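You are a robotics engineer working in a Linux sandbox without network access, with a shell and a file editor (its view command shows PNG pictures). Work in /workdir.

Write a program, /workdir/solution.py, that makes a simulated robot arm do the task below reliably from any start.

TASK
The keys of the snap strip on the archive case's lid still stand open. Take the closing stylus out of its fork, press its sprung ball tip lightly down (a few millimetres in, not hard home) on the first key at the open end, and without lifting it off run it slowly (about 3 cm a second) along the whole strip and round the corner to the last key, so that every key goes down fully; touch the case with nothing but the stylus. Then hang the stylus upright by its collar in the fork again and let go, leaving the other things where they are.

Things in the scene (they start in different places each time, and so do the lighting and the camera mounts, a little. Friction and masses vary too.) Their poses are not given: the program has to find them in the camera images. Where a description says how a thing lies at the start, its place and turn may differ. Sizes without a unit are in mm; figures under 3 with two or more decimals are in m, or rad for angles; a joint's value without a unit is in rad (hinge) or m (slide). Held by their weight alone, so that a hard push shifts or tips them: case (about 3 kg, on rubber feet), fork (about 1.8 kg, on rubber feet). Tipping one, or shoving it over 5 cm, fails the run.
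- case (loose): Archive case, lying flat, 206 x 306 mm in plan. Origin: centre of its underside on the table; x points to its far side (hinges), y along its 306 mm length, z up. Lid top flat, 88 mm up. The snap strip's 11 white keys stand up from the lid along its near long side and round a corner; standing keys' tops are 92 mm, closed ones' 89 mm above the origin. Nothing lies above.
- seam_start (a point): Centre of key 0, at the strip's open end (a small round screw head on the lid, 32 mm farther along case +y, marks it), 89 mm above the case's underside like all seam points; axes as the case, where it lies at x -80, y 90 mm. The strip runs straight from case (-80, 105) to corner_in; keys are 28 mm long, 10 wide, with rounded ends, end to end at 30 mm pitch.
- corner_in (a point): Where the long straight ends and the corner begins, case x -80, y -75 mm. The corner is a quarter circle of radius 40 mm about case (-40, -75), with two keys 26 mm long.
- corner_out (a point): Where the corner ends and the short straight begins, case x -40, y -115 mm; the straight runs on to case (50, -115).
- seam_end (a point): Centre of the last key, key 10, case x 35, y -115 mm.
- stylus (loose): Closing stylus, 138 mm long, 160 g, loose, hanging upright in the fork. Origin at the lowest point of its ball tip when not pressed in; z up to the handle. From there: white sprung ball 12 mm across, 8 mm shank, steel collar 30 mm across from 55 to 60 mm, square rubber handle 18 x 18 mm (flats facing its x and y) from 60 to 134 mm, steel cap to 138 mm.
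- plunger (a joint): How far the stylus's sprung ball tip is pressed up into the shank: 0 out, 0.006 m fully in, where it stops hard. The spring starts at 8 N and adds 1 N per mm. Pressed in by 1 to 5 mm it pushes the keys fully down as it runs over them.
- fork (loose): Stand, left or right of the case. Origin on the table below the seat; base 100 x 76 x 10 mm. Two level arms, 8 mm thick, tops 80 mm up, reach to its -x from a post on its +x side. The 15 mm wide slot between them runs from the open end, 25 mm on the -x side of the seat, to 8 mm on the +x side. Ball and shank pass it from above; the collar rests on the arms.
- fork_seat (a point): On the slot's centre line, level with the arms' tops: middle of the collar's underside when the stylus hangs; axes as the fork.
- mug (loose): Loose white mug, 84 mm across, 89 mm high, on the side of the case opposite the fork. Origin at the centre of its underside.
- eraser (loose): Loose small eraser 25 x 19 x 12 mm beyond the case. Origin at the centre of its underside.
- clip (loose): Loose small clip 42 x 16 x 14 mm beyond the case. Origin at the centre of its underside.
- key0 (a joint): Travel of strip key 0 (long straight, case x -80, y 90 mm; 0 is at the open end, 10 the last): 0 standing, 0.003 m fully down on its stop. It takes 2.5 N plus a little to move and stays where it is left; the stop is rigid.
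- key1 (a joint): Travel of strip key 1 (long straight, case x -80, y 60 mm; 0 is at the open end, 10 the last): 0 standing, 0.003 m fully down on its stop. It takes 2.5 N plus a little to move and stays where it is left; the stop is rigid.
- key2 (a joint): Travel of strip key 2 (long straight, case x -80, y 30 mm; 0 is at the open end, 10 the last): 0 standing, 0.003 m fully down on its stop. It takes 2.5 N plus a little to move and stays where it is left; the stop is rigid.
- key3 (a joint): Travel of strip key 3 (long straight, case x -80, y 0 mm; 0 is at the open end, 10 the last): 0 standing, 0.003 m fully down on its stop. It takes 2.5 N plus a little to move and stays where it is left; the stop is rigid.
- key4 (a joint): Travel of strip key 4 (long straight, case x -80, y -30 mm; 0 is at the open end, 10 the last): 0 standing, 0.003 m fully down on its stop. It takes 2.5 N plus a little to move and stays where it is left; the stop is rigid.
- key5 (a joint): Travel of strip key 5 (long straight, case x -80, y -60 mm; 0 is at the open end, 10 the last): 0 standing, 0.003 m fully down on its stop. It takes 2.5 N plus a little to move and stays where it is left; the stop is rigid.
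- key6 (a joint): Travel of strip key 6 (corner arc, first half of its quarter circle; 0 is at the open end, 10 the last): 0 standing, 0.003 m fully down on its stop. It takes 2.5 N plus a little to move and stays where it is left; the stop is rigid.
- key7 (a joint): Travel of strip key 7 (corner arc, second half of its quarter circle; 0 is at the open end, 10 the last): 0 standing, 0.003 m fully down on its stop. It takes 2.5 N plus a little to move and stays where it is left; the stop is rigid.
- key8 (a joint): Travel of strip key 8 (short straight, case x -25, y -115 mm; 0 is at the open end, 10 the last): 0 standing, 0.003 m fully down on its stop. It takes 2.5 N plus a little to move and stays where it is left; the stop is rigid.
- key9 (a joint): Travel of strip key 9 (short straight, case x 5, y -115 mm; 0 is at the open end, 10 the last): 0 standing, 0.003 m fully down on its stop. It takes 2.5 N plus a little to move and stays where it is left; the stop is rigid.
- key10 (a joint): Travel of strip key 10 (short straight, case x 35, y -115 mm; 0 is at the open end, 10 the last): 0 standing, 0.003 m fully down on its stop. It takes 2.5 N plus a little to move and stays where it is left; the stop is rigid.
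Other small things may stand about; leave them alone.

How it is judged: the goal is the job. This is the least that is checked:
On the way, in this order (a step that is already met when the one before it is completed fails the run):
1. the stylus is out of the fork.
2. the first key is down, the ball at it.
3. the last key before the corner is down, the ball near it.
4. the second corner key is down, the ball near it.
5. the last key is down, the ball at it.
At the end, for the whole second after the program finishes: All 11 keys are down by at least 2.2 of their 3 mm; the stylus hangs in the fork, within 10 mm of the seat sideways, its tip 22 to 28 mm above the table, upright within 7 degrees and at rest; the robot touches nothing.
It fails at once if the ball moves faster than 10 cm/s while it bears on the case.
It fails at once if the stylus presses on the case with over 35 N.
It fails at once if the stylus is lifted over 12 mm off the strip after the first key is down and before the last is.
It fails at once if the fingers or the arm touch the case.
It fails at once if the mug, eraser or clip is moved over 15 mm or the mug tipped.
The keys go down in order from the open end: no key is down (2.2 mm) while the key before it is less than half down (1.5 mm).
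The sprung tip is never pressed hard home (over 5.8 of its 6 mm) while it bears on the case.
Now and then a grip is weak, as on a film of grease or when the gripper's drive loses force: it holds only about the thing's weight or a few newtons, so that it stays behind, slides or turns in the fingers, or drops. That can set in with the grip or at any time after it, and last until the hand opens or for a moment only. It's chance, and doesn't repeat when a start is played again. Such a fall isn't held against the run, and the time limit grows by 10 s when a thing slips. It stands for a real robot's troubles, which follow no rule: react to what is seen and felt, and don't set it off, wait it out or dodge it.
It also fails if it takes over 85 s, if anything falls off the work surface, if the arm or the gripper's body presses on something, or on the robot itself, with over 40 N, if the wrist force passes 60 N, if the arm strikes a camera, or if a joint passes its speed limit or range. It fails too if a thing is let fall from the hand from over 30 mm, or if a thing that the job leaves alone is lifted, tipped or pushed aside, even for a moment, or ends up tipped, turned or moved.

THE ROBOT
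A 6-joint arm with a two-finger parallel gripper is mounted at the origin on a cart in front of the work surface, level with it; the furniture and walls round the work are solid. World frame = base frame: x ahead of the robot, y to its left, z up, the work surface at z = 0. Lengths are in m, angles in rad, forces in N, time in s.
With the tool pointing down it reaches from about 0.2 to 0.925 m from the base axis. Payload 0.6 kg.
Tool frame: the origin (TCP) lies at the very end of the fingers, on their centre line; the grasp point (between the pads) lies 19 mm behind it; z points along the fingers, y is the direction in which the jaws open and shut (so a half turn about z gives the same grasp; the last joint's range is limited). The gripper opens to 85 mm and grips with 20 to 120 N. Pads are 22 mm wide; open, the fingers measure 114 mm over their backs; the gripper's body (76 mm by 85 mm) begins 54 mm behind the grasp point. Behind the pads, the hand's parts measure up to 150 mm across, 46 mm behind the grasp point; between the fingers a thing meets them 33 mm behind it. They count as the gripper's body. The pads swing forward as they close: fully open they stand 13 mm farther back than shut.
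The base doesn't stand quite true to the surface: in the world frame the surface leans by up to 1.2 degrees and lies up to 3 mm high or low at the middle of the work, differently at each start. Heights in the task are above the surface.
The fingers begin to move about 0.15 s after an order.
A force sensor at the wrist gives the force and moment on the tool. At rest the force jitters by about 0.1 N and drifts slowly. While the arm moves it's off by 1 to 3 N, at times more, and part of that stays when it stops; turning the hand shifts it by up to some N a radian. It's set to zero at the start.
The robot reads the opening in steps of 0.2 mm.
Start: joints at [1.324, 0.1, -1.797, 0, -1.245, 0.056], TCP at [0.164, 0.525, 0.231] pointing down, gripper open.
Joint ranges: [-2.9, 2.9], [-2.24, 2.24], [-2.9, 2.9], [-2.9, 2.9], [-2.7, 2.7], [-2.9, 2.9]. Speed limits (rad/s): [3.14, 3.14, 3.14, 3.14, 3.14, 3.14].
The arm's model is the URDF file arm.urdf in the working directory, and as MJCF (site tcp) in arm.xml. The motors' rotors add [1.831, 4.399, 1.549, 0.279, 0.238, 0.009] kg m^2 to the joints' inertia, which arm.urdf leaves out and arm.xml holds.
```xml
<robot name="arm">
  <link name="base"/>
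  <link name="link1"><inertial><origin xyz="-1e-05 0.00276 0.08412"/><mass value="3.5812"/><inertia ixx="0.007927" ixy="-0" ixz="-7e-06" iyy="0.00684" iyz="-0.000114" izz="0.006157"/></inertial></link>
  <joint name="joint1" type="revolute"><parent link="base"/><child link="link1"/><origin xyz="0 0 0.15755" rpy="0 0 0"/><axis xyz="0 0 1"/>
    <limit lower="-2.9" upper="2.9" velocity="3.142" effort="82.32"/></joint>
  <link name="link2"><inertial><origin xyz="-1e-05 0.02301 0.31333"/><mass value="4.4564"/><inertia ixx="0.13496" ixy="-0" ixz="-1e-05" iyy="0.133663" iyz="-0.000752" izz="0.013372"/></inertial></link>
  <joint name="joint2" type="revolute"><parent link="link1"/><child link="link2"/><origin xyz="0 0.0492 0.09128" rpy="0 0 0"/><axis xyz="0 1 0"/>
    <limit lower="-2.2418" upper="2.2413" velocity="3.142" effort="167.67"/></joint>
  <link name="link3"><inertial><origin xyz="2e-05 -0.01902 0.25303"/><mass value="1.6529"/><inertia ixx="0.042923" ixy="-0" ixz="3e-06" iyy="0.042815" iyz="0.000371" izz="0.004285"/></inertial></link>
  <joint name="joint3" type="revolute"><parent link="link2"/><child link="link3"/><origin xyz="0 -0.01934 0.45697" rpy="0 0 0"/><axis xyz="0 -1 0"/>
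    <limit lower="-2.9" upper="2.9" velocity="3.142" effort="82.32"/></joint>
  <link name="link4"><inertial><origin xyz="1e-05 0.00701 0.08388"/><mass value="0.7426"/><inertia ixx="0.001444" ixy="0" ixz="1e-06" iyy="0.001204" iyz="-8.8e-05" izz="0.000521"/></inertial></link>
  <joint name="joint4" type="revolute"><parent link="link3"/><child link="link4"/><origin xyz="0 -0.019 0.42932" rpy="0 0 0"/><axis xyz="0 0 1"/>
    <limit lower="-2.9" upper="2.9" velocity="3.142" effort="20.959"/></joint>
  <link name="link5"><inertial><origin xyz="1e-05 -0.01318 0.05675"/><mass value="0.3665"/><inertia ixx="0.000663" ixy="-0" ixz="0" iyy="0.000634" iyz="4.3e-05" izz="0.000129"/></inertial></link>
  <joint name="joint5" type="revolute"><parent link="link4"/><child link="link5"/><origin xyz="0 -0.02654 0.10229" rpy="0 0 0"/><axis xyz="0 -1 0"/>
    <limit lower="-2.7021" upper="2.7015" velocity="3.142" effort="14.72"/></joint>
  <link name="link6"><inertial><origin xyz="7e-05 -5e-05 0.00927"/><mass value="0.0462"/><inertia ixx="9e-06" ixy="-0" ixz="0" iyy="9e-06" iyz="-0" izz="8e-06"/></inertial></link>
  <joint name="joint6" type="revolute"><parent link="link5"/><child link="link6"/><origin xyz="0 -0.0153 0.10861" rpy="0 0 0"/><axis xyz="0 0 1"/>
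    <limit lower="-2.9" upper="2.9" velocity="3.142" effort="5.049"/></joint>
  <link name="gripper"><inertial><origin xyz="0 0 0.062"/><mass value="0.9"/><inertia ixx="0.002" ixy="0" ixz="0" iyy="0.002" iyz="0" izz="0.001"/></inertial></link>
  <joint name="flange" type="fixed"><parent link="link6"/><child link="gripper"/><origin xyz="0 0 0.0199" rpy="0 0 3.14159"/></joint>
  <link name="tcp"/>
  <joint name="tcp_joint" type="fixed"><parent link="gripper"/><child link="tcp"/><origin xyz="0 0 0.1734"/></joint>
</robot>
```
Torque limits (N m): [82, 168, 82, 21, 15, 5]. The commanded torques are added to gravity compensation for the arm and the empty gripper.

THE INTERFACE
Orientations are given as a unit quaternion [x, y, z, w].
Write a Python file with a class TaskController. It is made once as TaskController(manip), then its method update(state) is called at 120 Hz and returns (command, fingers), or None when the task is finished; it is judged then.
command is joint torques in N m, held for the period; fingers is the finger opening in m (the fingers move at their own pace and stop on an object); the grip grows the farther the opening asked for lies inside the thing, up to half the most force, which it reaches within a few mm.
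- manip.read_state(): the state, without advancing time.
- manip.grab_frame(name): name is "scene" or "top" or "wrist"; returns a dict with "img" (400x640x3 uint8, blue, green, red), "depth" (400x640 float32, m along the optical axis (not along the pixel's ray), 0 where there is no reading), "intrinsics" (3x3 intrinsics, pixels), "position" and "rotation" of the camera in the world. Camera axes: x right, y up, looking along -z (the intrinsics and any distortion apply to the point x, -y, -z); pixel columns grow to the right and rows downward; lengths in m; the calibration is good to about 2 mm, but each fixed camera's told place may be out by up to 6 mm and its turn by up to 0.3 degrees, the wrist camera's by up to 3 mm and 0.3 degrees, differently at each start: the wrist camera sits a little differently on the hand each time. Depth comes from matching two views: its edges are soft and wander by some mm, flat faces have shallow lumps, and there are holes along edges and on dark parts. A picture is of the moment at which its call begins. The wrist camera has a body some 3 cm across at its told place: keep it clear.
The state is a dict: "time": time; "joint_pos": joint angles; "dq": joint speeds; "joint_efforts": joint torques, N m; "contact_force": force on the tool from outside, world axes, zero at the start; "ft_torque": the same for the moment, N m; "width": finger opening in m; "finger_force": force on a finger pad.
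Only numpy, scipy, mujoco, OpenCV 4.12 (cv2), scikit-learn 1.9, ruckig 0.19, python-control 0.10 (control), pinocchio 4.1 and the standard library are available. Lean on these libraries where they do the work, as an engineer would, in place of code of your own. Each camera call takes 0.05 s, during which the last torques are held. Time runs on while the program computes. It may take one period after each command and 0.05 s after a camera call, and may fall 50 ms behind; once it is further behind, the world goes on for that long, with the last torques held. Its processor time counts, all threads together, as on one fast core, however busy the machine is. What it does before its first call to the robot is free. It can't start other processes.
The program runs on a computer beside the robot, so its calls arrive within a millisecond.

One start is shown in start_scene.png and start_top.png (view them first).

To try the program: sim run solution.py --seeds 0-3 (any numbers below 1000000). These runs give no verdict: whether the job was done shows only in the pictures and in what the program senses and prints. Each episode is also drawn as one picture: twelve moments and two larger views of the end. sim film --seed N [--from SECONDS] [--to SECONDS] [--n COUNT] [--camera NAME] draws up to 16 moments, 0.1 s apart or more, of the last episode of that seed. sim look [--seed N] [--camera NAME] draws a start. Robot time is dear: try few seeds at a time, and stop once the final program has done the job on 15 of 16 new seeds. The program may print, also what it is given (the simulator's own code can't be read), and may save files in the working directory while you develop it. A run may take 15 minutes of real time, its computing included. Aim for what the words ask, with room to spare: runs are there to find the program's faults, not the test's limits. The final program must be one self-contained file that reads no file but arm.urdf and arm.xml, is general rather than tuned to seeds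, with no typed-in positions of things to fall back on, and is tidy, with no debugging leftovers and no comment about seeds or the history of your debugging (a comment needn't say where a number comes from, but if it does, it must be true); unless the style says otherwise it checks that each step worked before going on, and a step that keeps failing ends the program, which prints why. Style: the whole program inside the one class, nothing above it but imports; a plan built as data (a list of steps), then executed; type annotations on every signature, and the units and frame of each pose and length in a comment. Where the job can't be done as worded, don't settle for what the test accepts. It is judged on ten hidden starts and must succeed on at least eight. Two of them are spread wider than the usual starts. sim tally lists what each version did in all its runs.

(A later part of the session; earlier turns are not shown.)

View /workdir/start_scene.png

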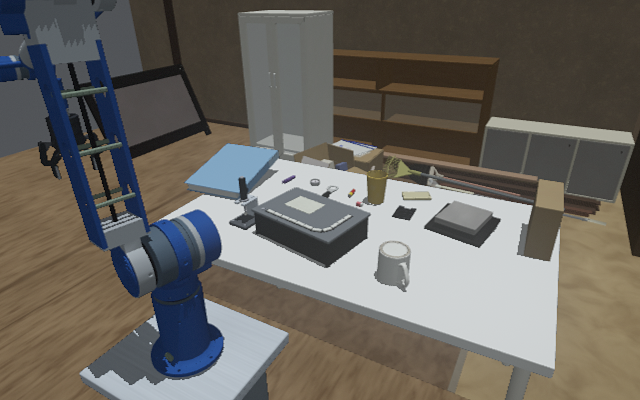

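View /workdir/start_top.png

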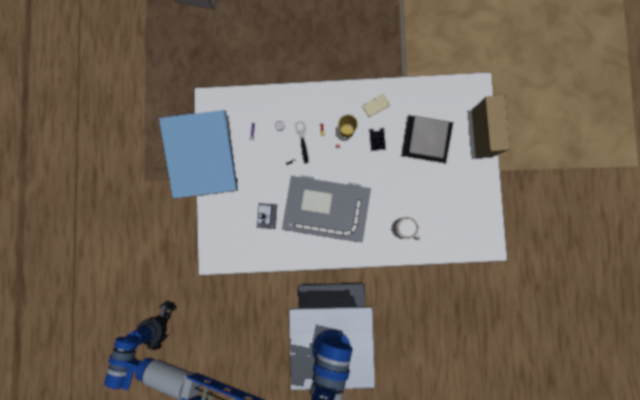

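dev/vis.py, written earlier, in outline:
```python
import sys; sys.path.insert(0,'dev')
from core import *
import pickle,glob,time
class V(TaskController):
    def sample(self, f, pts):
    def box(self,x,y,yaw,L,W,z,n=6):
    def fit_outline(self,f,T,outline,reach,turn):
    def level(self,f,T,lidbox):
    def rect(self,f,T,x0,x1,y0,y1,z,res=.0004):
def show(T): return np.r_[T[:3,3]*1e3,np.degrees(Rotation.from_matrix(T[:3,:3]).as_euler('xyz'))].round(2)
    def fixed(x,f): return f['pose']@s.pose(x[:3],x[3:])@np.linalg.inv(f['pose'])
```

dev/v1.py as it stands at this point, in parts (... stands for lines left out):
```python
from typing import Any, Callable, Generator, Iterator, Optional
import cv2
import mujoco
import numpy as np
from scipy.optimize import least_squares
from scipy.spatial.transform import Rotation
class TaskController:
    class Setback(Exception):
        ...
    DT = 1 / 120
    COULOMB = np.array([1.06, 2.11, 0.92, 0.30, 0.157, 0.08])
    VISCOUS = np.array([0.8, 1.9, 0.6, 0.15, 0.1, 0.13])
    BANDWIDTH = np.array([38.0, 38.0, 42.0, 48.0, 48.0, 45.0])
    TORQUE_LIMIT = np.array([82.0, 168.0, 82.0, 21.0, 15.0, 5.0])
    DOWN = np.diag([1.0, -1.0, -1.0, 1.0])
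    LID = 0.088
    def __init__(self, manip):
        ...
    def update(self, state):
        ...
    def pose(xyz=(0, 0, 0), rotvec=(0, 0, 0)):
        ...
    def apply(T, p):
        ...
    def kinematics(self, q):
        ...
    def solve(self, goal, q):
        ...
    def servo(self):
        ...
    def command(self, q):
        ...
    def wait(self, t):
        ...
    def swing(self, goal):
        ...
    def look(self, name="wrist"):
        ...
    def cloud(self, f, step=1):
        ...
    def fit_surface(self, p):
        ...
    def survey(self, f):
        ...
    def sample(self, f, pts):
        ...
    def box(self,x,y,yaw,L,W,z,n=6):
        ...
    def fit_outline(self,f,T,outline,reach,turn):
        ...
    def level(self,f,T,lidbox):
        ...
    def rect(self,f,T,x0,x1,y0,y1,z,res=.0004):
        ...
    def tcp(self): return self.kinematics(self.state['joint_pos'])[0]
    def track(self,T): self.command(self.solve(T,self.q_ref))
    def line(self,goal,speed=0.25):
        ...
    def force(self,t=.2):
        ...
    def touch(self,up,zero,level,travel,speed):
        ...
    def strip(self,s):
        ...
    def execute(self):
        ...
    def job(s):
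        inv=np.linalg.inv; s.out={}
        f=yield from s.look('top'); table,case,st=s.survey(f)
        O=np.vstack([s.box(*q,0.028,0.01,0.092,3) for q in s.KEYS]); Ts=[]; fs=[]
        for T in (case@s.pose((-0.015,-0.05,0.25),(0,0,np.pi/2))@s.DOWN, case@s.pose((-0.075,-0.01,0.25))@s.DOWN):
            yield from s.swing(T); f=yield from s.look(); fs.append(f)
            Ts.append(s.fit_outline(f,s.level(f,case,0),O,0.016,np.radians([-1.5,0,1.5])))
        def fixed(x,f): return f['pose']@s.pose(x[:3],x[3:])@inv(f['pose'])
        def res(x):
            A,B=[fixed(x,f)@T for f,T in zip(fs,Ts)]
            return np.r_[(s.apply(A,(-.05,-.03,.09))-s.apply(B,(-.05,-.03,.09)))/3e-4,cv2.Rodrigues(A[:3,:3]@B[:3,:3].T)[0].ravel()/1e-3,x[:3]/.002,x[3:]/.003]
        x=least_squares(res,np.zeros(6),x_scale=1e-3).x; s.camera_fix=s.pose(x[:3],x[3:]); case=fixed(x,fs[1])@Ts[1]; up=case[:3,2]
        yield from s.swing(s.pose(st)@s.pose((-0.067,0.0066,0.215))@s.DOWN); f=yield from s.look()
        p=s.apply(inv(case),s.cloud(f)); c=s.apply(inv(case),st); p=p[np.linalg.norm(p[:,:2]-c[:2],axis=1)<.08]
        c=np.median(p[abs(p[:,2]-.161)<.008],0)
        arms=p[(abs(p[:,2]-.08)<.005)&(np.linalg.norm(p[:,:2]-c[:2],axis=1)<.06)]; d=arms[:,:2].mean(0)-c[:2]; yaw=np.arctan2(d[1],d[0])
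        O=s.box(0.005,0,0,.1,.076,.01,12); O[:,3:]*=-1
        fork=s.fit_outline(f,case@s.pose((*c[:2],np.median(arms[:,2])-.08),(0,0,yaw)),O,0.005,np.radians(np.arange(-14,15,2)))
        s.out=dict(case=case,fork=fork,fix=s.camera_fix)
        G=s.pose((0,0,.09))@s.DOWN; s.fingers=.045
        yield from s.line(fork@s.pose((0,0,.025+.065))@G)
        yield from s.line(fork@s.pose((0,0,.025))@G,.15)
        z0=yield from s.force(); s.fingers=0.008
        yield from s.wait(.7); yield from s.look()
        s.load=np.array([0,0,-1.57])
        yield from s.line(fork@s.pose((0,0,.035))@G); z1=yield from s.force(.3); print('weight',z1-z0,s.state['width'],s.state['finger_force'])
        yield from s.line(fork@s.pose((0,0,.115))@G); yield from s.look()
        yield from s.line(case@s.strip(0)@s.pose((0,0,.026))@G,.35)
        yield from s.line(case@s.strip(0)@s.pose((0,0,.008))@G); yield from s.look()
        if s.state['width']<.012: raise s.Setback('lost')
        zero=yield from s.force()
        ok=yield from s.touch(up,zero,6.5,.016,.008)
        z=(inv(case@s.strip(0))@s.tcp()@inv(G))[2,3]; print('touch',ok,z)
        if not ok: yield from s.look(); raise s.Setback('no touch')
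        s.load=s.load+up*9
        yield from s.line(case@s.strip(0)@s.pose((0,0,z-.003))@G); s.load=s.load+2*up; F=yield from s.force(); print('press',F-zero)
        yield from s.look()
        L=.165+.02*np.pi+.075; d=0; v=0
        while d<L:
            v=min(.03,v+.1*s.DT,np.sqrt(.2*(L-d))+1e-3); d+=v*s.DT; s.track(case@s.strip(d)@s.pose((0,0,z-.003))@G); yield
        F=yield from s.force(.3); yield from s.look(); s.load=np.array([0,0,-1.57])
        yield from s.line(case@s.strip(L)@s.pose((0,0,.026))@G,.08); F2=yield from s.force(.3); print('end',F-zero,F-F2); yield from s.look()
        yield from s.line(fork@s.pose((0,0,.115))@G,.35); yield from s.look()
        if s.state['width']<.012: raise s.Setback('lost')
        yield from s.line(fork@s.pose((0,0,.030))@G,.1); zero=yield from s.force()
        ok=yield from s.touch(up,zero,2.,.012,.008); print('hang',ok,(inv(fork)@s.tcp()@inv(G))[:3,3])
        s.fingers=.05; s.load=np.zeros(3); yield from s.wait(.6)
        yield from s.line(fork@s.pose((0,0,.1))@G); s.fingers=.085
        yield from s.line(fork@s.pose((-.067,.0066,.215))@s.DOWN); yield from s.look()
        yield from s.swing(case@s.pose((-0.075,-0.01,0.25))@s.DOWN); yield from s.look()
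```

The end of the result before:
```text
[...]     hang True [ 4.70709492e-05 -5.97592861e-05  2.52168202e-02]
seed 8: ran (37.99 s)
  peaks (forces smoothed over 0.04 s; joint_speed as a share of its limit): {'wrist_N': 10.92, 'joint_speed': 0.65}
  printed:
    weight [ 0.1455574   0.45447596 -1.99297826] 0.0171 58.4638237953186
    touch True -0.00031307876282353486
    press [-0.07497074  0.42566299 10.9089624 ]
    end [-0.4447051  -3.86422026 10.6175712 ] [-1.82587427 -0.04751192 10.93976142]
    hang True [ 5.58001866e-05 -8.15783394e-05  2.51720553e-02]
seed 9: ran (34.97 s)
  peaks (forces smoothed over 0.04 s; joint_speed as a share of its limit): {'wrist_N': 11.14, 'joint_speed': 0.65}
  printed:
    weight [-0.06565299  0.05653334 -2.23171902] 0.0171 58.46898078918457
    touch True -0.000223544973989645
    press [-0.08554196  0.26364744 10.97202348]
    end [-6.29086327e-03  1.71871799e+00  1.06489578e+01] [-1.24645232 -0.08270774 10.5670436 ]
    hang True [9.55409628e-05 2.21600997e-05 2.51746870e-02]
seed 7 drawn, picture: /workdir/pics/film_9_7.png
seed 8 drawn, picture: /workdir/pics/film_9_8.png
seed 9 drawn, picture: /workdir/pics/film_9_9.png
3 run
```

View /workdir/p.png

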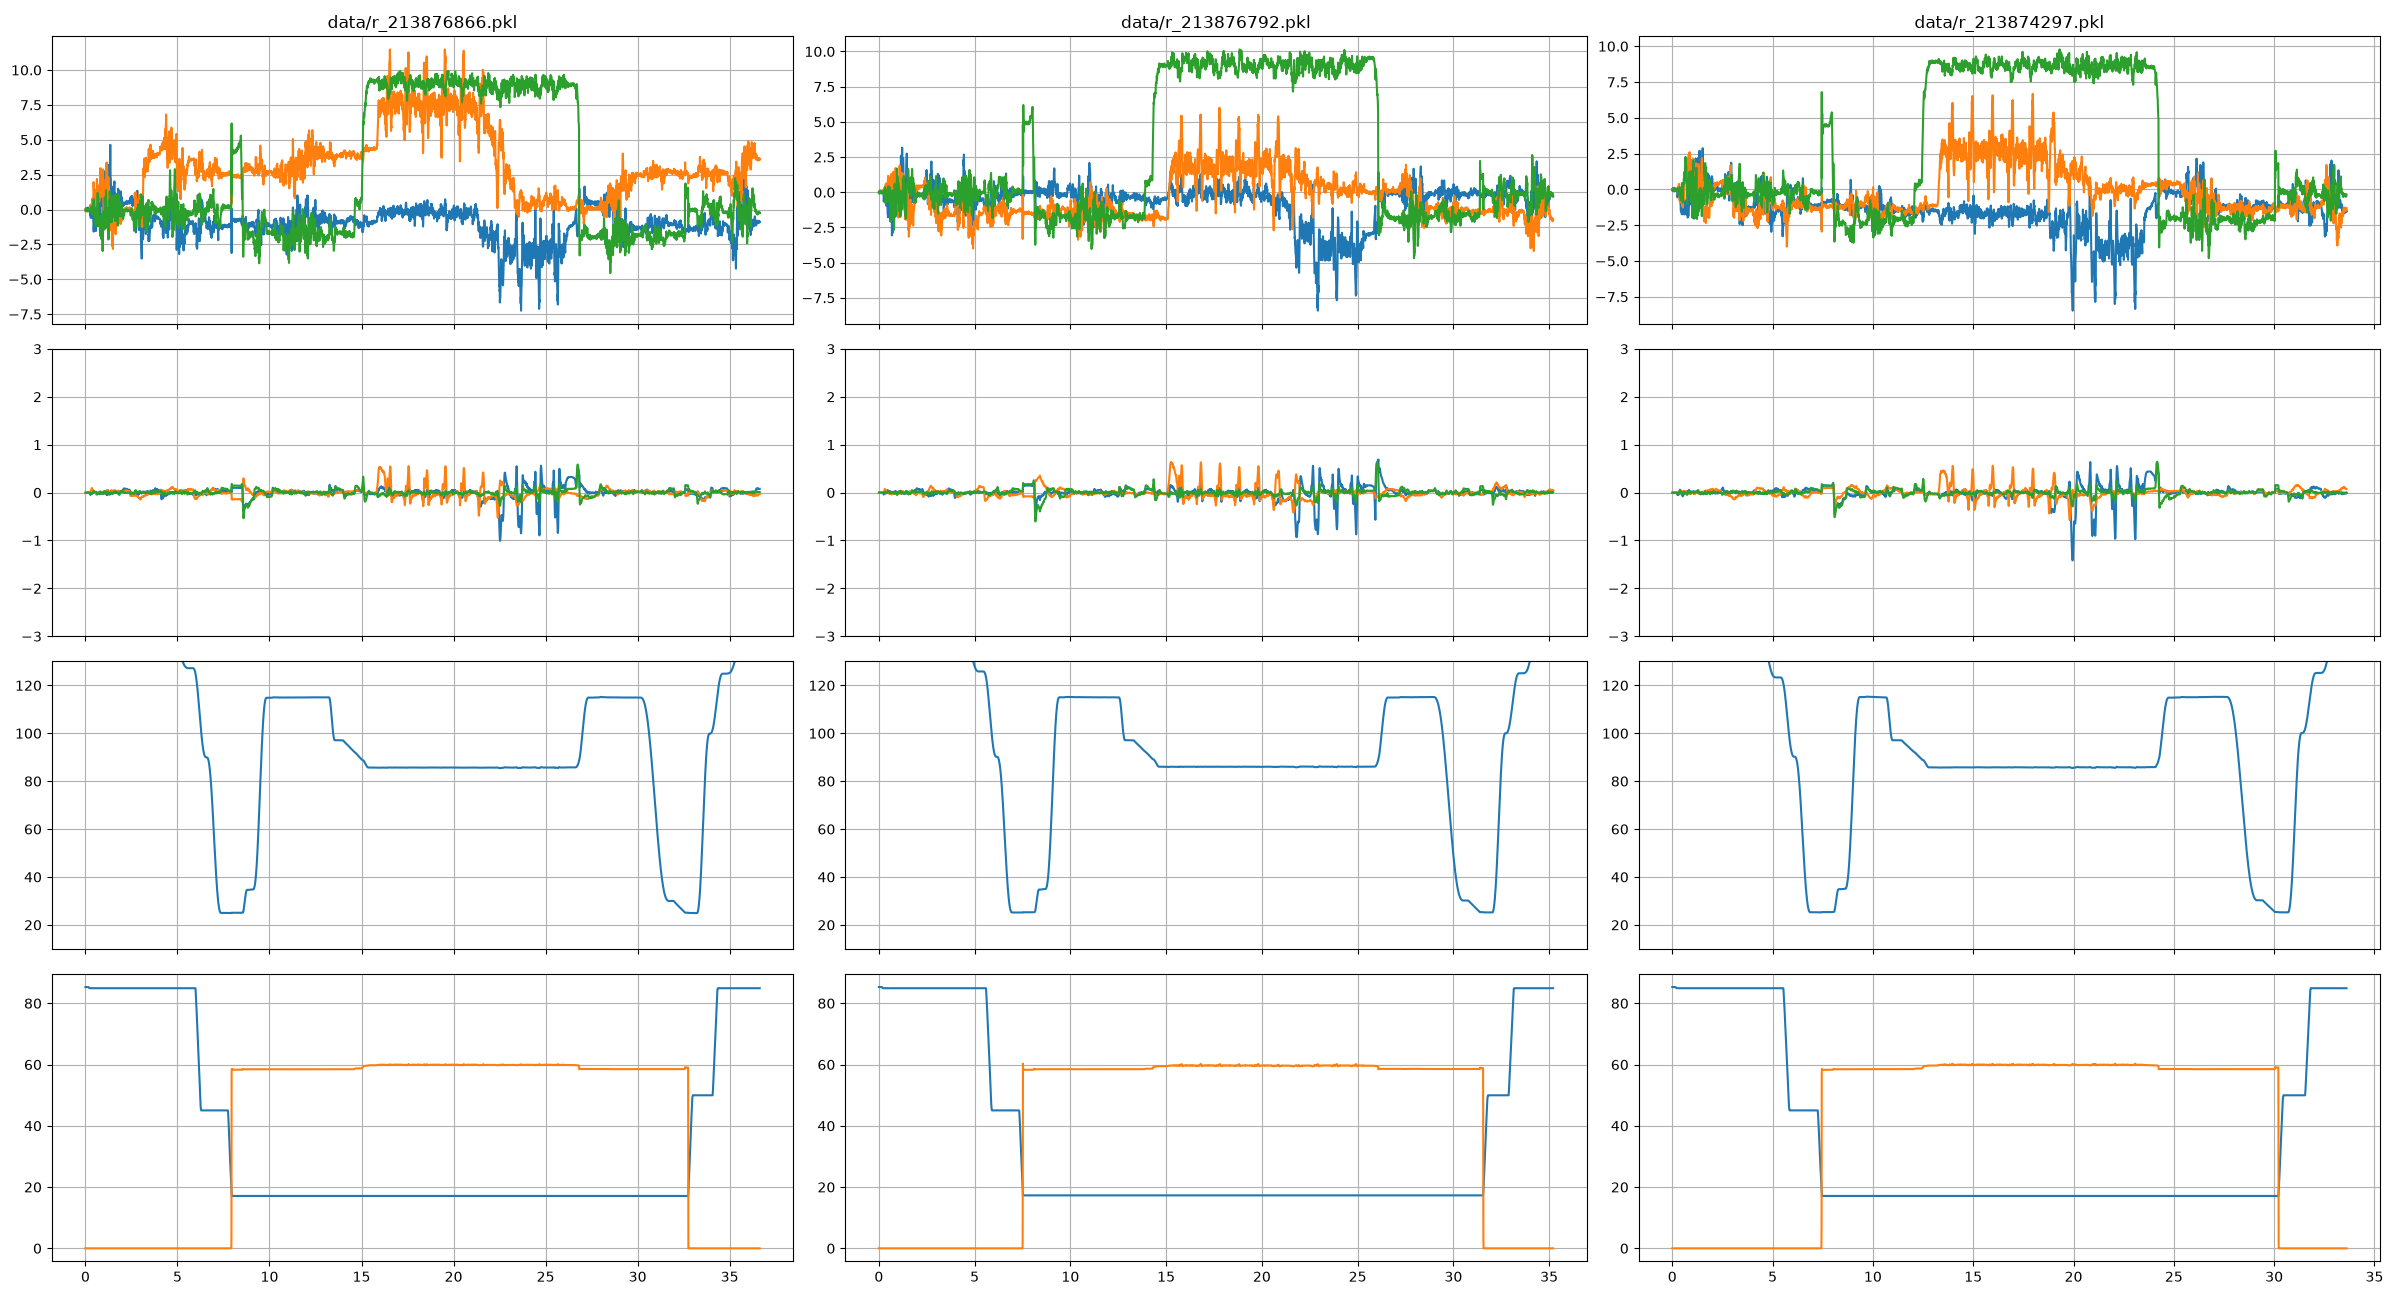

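```bash
cd /workdir; cat > dev/fr.py <<'E'
import pickle,sys,numpy as np,cv2
D=pickle.load(open(sys.argv[1],'rb')); idx=[int(a) for a in sys.argv[2:]]; ims=[]
print([(i,f['name'],round(f['t'],1)) for i,f in enumerate(D['fr'])])
for i in idx:
    f=D['fr'][i]; d=f['depth']; dv=cv2.applyColorMap(np.uint8(np.clip((d-.1)/(.2),0,1)*255),cv2.COLORMAP_TURBO); dv[d==0]=0
    z=lambda i:cv2.resize(i[140:340,230:430],(500,500),interpolation=cv2.INTER_CUBIC)
    ims.append(np.vstack([cv2.resize(f['img'],(500,312)),z(np.uint8(255*(f['img']/255)**.6)),z(dv)]))
cv2.imwrite('m0.png',np.hstack(ims))
E
python dev/fr.py $(ls -t data/r_* | head -1) 4 5 7 8 9
```

View /workdir/m0.png

View /workdir/pics/film_9_7.png

```text
[(0, 'top', 0.2), (1, 'wrist', 2.3), (2, 'wrist', 4.0), (3, 'wrist', 5.8), (4, 'wrist', 8.4), (5, 'wrist', 10.0), (6, 'wrist', 13.7), (7, 'wrist', 15.8), (8, 'wrist', 26.6), (9, 'wrist', 27.8), (10, 'wrist', 30.1), (11, 'wrist', 34.8), (12, 'wrist', 36.6)]
```

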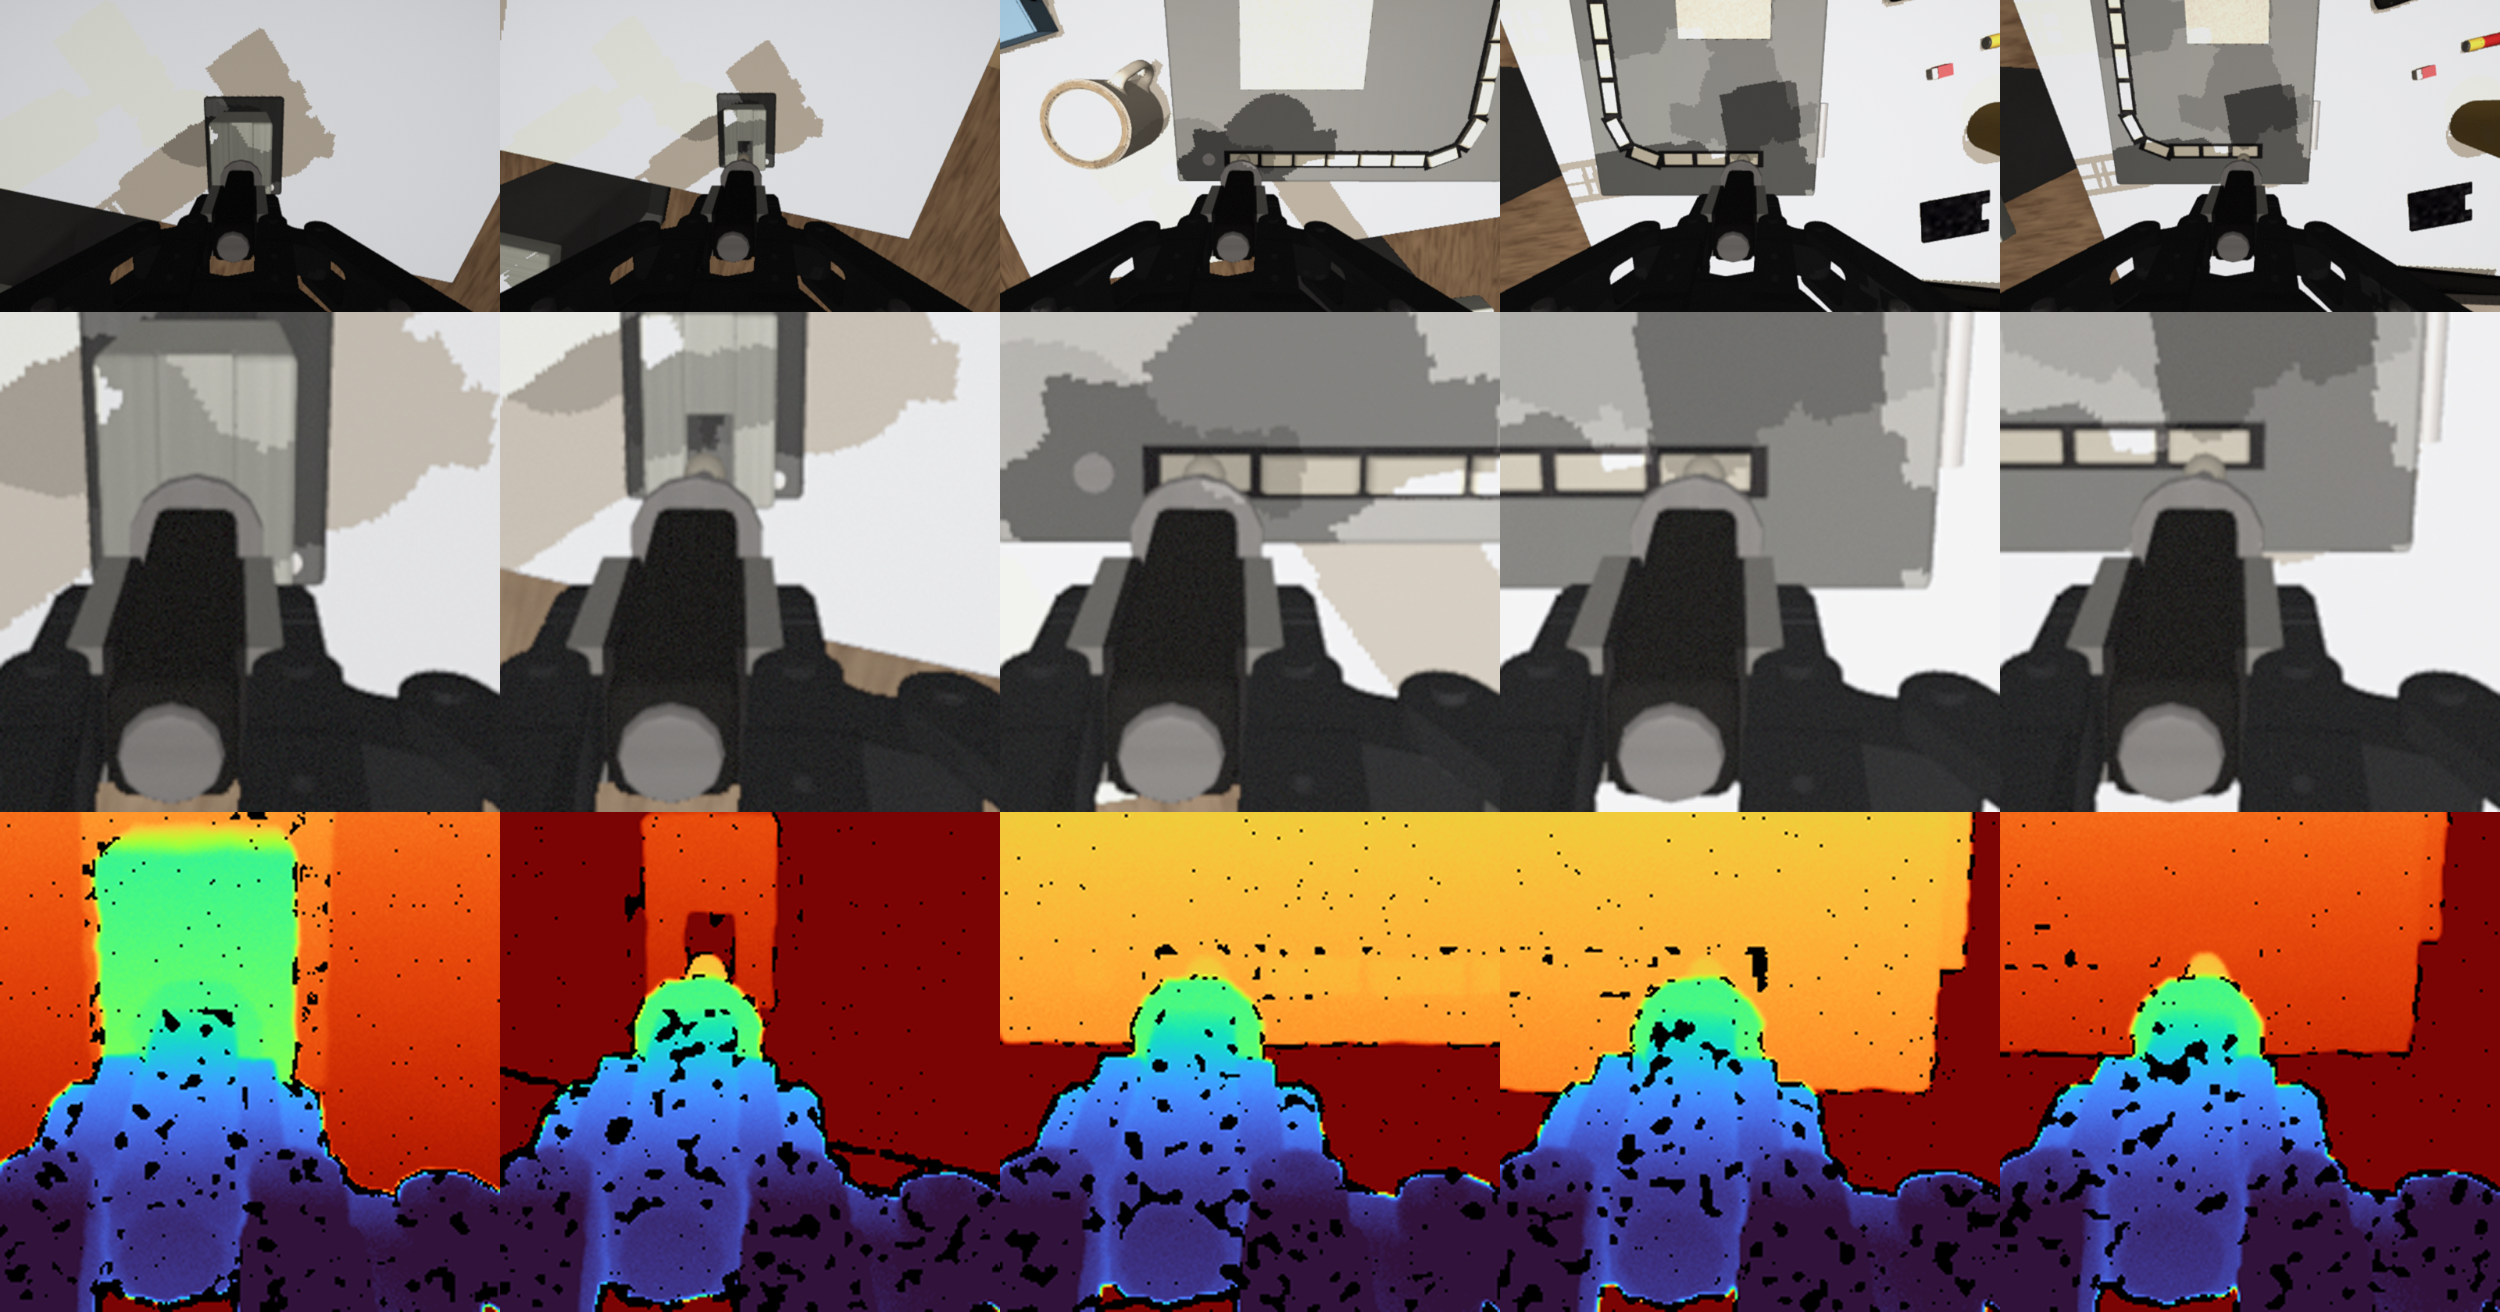

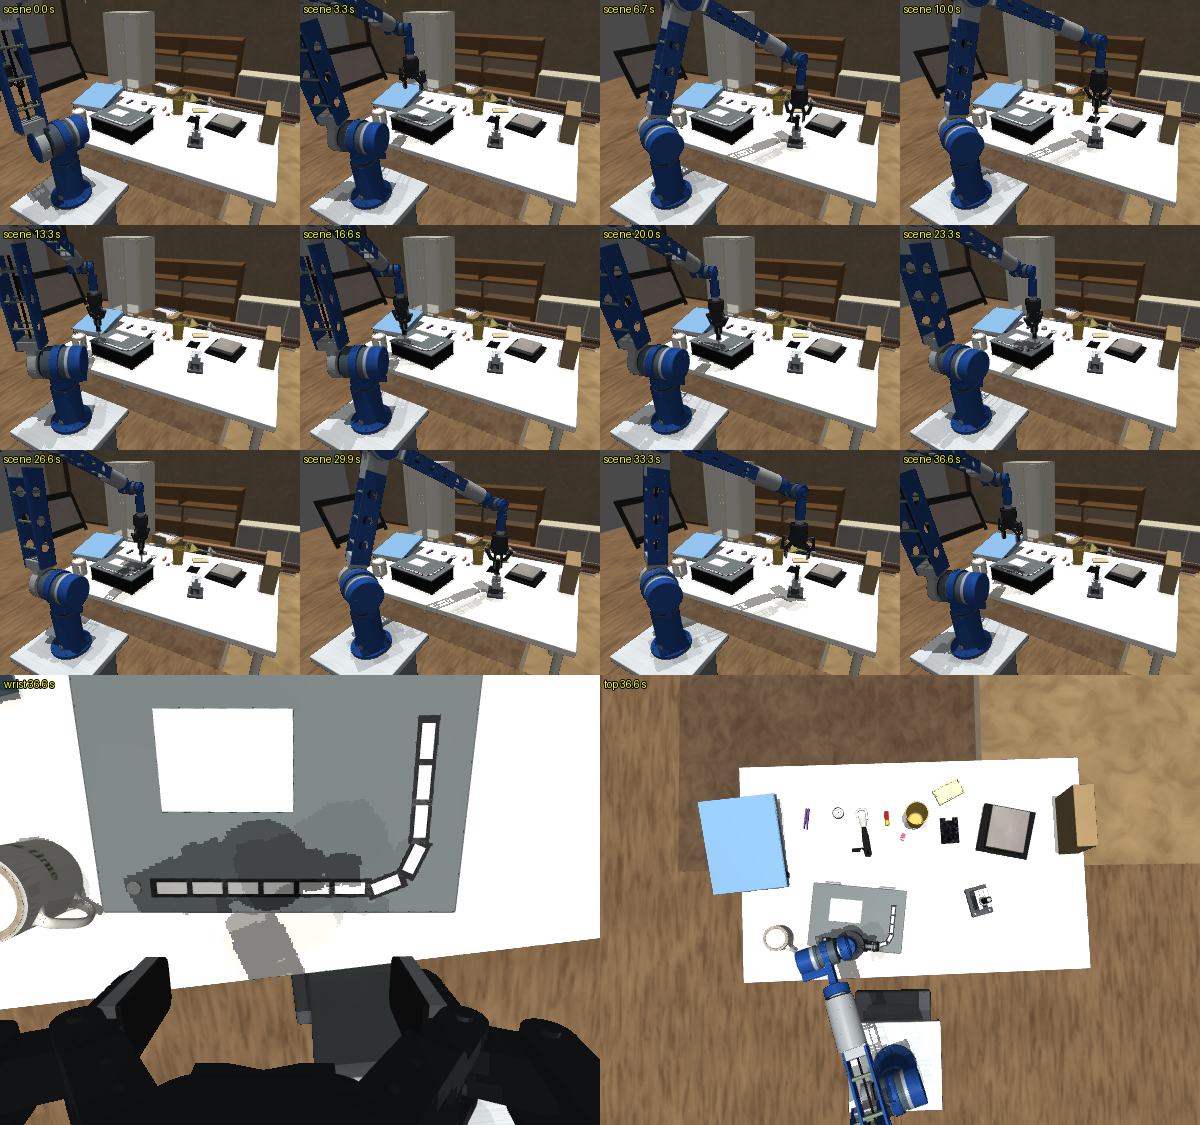

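```bash
cd /workdir; cat > dev/a5.py <<'E'
import sys; sys.path.insert(0,'dev')
from vis import *
import matplotlib; matplotlib.use('Agg'); import matplotlib.pyplot as P
np.set_printoptions(precision=1,suppress=True,linewidth=150)
s=V(None); fig,ax=P.subplots(3,3,figsize=(22,12))
K=s.KEYS[:6]+[(-.04-.04*np.cos(a),-.075-.04*np.sin(a),a-np.pi/2) for a in (np.pi/8,3*np.pi/8)]+s.KEYS[6:]
for k,fn in enumerate(sorted(glob.glob('data/r_*'))[:3]):
    D=pickle.load(open(fn,'rb'))
    for i in (2,6,9,12):
        f=D['fr'][i]; p=s.apply(np.linalg.inv(D['case']),s.cloud(f)); p=p[abs(p[:,2]-.09)<.008]; h=[]
        for x,y,a in K:
            q=s.apply(np.linalg.inv(s.pose((x,y,0),(0,0,a))),p); al=abs(q[:,0])<.01
            A=q[al&(abs(q[:,1])<.003),2]; B=q[al&(abs(abs(q[:,1])-.013)<.004),2]
            h.append((np.median(A)-np.median(B))*1e3 if len(A)>10 else np.nan)
        print(i,np.array(h))
    for j,i in enumerate((4,5,8)):
        f=D['fr'][i]; p=s.apply(np.linalg.inv(f['tcp']),s.cloud(f))*1e3; p=p[(abs(p[:,1])<5)&(abs(p[:,0])<40)&(p[:,2]<110)]
        ax[k,j].plot(p[:,2],p[:,0],'.',ms=2); ax[k,j].set_aspect(1); ax[k,j].grid()
P.tight_layout(); P.savefig('p.png')
E
python dev/a5.py; sim run dev/v1.py --seeds 10-17
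```

View /workdir/p.png

```text
2 [4.1 3.7 3.9 4.  4.1 4.2 4.  4.  3.7 4.  3.9]
6 [4.  4.  3.9 4.  4.1 4.  4.  4.  4.  3.9 4. ]
9 [nan nan 0.8 1.  0.9 1.1 1.  1.  1.1 0.8 1.2]
12 [1.  1.2 0.9 0.9 1.1 0.9 0.8 1.  1.  0.9 0.9]
2 [4.1 4.1 4.  3.8 3.9 4.  3.7 3.9 3.8 4.  3.9]
6 [4.3 4.1 3.9 3.9 4.1 4.  4.  3.9 4.1 4.  4.2]
9 [nan nan 1.2 1.1 1.1 0.9 1.  1.  1.2 1.  1.1]
12 [0.7 1.  0.9 0.8 0.8 0.9 0.9 1.  1.  0.9 0.8]
2 [4.  3.8 3.9 3.9 4.1 4.  3.9 3.9 3.9 3.9 4. ]
6 [4.5 4.  3.7 4.  3.9 3.9 4.  3.9 4.1 3.8 4. ]
9 [nan nan 1.4 0.9 1.1 0.9 1.  0.9 1.1 0.9 1.3]
12 [0.9 0.8 0.9 1.1 1.1 1.  0.9 1.  0.9 1.  1.1]
seed 10: ran (35.76 s)
  peaks (forces smoothed over 0.04 s; joint_speed as a share of its limit): {'wrist_N': 11.28, 'joint_speed': 0.65}
  printed:
    weight [-0.31444453  0.06067629 -1.74185638] 0.0171 58.465726375579834
    touch True -0.0005607581318302912
    press [ 0.16803888  0.02154666 10.8151831 ]
    end [-3.28731713 -0.94012169 10.66037274] [-2.03166956  0.2736557  11.07463939]
    hang True [4.45794881e-05 4.83086025e-05 2.51955132e-02]
seed 11: ran (36.4 s)
  peaks (forces smoothed over 0.04 s; joint_speed as a share of its limit): {'wrist_N': 10.74, 'joint_speed': 0.65}
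  printed:
    weight [-0.05763191 -0.17038529 -1.74732999] 0.0171 58.46624135971069
    touch True -0.00022564987534104408
    press [-0.14578542  0.39077797 10.50271184]
    end [-1.96962443 -0.39215694 10.5707783 ] [-2.81065937  0.603954   10.37275942]
    hang True [8.26746771e-05 7.12458969e-05 2.51871626e-02]
seed 12: ran (36.08 s)
  peaks (forces smoothed over 0.04 s; joint_speed as a share of its limit): {'wrist_N': 11.06, 'joint_speed': 0.65}
  printed:
    weight [-0.32848621 -0.28350588 -2.07793495] 0.0171 58.46237361431122
    touch True -0.00021864931692250344
    press [-0.31200629  0.66578028 11.35537977]
    end [-3.57163843 -0.43696714 11.31743071] [-2.93558202  0.23374874 11.08957984]
    hang True [ 2.08762316e-05 -6.87109757e-06  2.51657611e-02]
seed 13: ran (36.65 s)
  peaks (forces smoothed over 0.04 s; joint_speed as a share of its limit): {'wrist_N': 10.53, 'joint_speed': 0.65}
  printed:
    weight [ 0.43884007  0.34821581 -2.07419718] 0.0171 58.462920784950256
    touch True -0.0004806374604518493
    press [ 0.13899912 -0.3655365  10.7671378 ]
    end [-3.22268217 -1.62881069 10.73129832] [-1.73731428 -0.02014499 10.79714135]
    hang True [ 1.11675099e-04 -2.19396325e-05  2.51681043e-02]
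seed 14: ran (35.02 s)
  peaks (forces smoothed over 0.04 s; joint_speed as a share of its limit): {'wrist_N': 11.15, 'joint_speed': 0.65}
  printed:
    weight [ 0.06479214  0.22084766 -1.20585125] 0.0171 58.45757603645325
    touch True -0.00032092785536856627
    press [-0.1808646   0.68708746 11.1410846 ]
    end [-1.10813804 -0.14350659 10.84040264] [-1.54643004 -0.02786732 10.83683086]
    hang True [9.27398861e-05 4.35763643e-06 2.52050212e-02]
seed 15: ran (36.23 s)
  peaks (forces smoothed over 0.04 s; joint_speed as a share of its limit): {'wrist_N': 11.14, 'joint_speed': 0.65}
  printed:
    weight [-0.03677917 -0.19940968 -1.68936812] 0.0171 58.455732464790344
    touch True -0.0005118665602457384
    press [ 0.02581413 -0.25058035 10.51456451]
    end [-1.91086886  1.37676992 10.39433469] [-0.94845262 -0.08212299 10.58847058]
    hang True [ 1.04457399e-04 -2.60748366e-05  2.51785683e-02]
seed 16: ran (35.47 s)
  peaks (forces smoothed over 0.04 s; joint_speed as a share of its limit): {'wrist_N': 10.89, 'joint_speed': 0.65}
  printed:
    weight [-0.33584579  0.344391   -2.00990155] 0.0171 58.468961119651794
    touch True -0.0004882068607293122
    press [ 0.33320526  0.07645953 10.71038407]
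    end [ 0.87859744 -1.04663327 10.55980937] [-1.62023107  0.23064398 10.96748831]
    hang True [ 4.78090276e-05 -5.87055728e-05  2.51560260e-02]
seed 17: ran (35.34 s)
  peaks (forces smoothed over 0.04 s; joint_speed as a share of its limit): {'wrist_N': 11.27, 'joint_speed': 0.65}
  printed:
    weight [-0.04043323  0.03906581 -1.705133  ] 0.01729 58.46979081630707
    touch True -0.0003569178214104518
    press [-0.02630521 -0.08376378 11.07020627]
    end [-3.90753391  1.34146148 11.06856768] [-2.59959226  0.27829663 10.83180454]
    hang True [7.52811796e-05 1.76601158e-05 2.52067956e-02]
seed 10 drawn, picture: /workdir/pics/film_17_10.png
seed 11 drawn, picture: /workdir/pics/film_17_11.png
seed 12 drawn, picture: /workdir/pics/film_17_12.png
seed 13 drawn, picture: /workdir/pics/film_17_13.png
seed 14 drawn, picture: /workdir/pics/film_17_14.png
seed 15 drawn, picture: /workdir/pics/film_17_15.png
seed 16 drawn, picture: /workdir/pics/film_17_16.png
seed 17 drawn, picture: /workdir/pics/film_17_17.png
8 run
```

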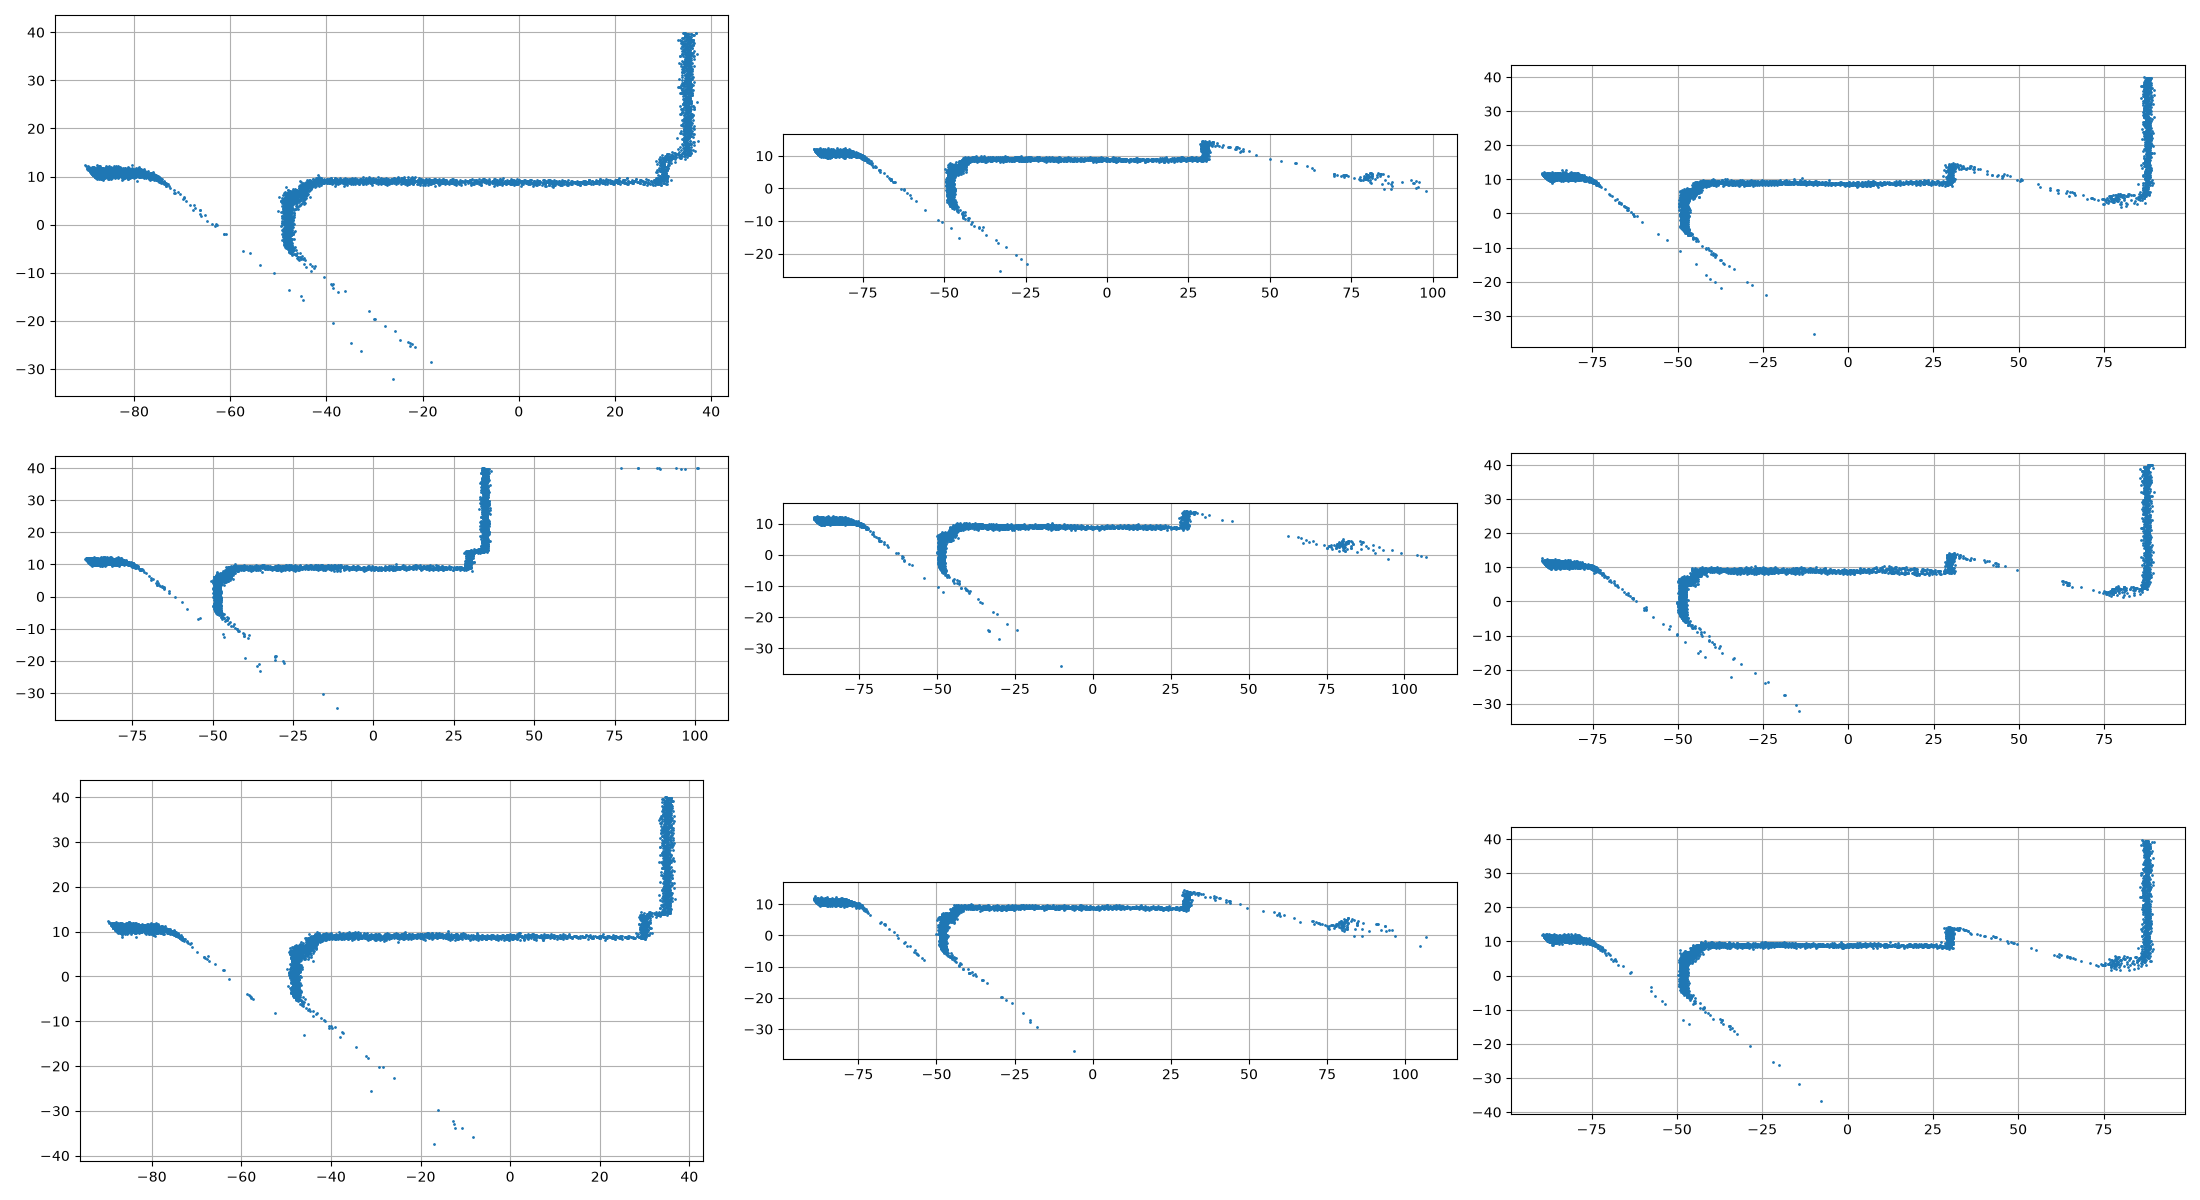

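```bash
cd /workdir; python - <<'E'
s=open('dev/v1.py').read()
s=s[:s.index("        s.load=np.array([0,0,-1.57])")]+'''
        for w in (.014,.016,.0165,.017,.0173,.0176,.0179,.0182,.0186):
            s.fingers=w; yield from s.wait(.35); print(w,s.state['width'],round(s.state['finger_force'],1))
        s.fingers=.008; yield from s.wait(.5)
        for T in (.1,.15):
            s.fingers=.026; o=[]
            for i in range(60):
                if i*s.DT>=T: s.fingers=.008
                o.append((round(s.state['width']*1e3),round(s.state['finger_force']))); yield
            print(o[14:])
        s.fingers=.0186; yield from s.wait(.5); zero=yield from s.force()
        ok=yield from s.touch(up,zero,8.,.028,.01); print('palm',ok,(inv(fork)@s.tcp()@inv(G))[:3,3],s.state['contact_force']-zero); yield from s.look()
        s.fingers=.03; yield from s.wait(.5); print(s.state['contact_force']-zero)
        yield from s.line(fork@s.pose((0,0,.1))@G)
'''
open('dev/v1b.py','w').write(s)
E
sim run dev/v1b.py --seeds 7
python - <<'E'
import pickle,glob,numpy as np
from scipy.signal import lfilter
for fn in sorted(glob.glob('/workdir/data/r_*')):
    D=pickle.load(open(fn,'rb')); L=D['log']; fr=D['fr']
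    if len(fr)<12: continue
    t=L[:,0]; z=L[:,19:22]@D['case'][:3,2]; z0=z[(t>fr[6]['t'])&(t<fr[6]['t']+.25)].mean(); f=lfilter([.1],[1,-.9],z-z0); m=(t>fr[7]['t'])&(t<fr[8]['t'])
    c=(t>fr[5]['t'])&(t<fr[6]['t']); F=lfilter([.2],[1,-.8],L[:,19:22],axis=0); 
    print(f[m].min().round(1),f[m].mean().round(1),f[m].max().round(1),L[m,26].min().round(), np.linalg.norm(F[c]-F[c][0],axis=1).max().round(1), (D['fix'][:3,3]*1e3).round(1))
E
```

```text
seed 7: ran (18.79 s)
  peaks (forces smoothed over 0.04 s; joint_speed as a share of its limit): {'wrist_N': 18.0, 'joint_speed': 0.65}
  printed:
    0.014 0.01729 59.1
    0.016 0.01729 59.3
    0.0165 0.01729 59.5
    0.017 0.01729 59.7
    0.0173 0.017480000000000002 51.0
    0.0176 0.01767 40.0
    0.0179 0.01805 29.9
    0.0182 0.01824 21.0
    0.0186 0.01862 10.1
    [(17, 58), (17, 58), (17, 58), (17, 58), (17, 58), (18, 29), (19, 0), (20, 0), (21, 0), (22, 0), (23, 0), (25, 0), (25, 0), (25, 0), (26, 0), (26, 0), (26, 0), (25, 0), (25, 0), (24, 0), (22, 0), (21, 0), (20, 0), (19, 1), (18, 12), (17, 60), (17, 58), (17, 58), (17, 59), (17, 58), (17, 58), (17, 58), (17, 58), (17, 58), (17, 58), (17, 58), (17, 58), (17, 58), (17, 58), (17, 58), (17, 58), (17, 58), (17, 58), (17, 58), (17, 58), (17, 58)]
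    [(17, 58), (17, 58), (17, 58), (17, 58), (17, 58), (18, 21), (18, 0), (20, 0), (21, 0), (22, 0), (23, 0), (24, 0), (25, 0), (25, 0), (26, 0), (26, 0), (26, 0), (26, 0), (26, 0), (26, 0), (26, 0), (26, 0), (26, 0), (25, 0), (25, 0), (24, 0), (22, 0), (21, 0), (20, 0), (19, 0), (18, 12), (17, 60), (17, 58), (17, 58), (17, 59), (17, 58), (17, 58), (17, 58), (17, 58), (17, 58), (17, 58), (17, 58), (17, 58), (17, 58), (17, 58), (17, 58)]
    palm True [ 0.00023763 -0.00025994  0.00093518] [-1.43301229  0.60880614 10.75435101]
    [ 0.46341268 -0.47903445 17.93150767]
seed 7 drawn, picture: /workdir/pics/film_18_7.png
1 run
10.0 10.7 11.4 60.0 1.3 [-0.9 -0.1 -0. ]
9.8 10.8 11.3 59.0 2.0 [1.1 0.2 0. ]
9.6 10.6 11.3 60.0 2.5 [ 1.2 -0.2 -0.1]
9.6 10.5 11.4 60.0 2.2 [ 1.7 -1.2 -0.3]
9.8 10.5 11.2 60.0 2.0 [-0.3 -2.  -0.6]
10.4 11.1 11.7 60.0 1.7 [-0.1  1.1  0.3]
9.9 10.6 11.2 60.0 2.2 [-1.2 -0.  -0. ]
9.9 10.8 11.3 60.0 1.3 [-0.8 -1.  -0.3]
10.0 10.9 11.4 60.0 1.4 [0.6 2.  0.6]
9.6 10.5 11.3 60.0 2.1 [2.5 1.3 0.3]
9.7 10.6 11.1 60.0 2.5 [ 0.6 -0.9 -0.3]
```

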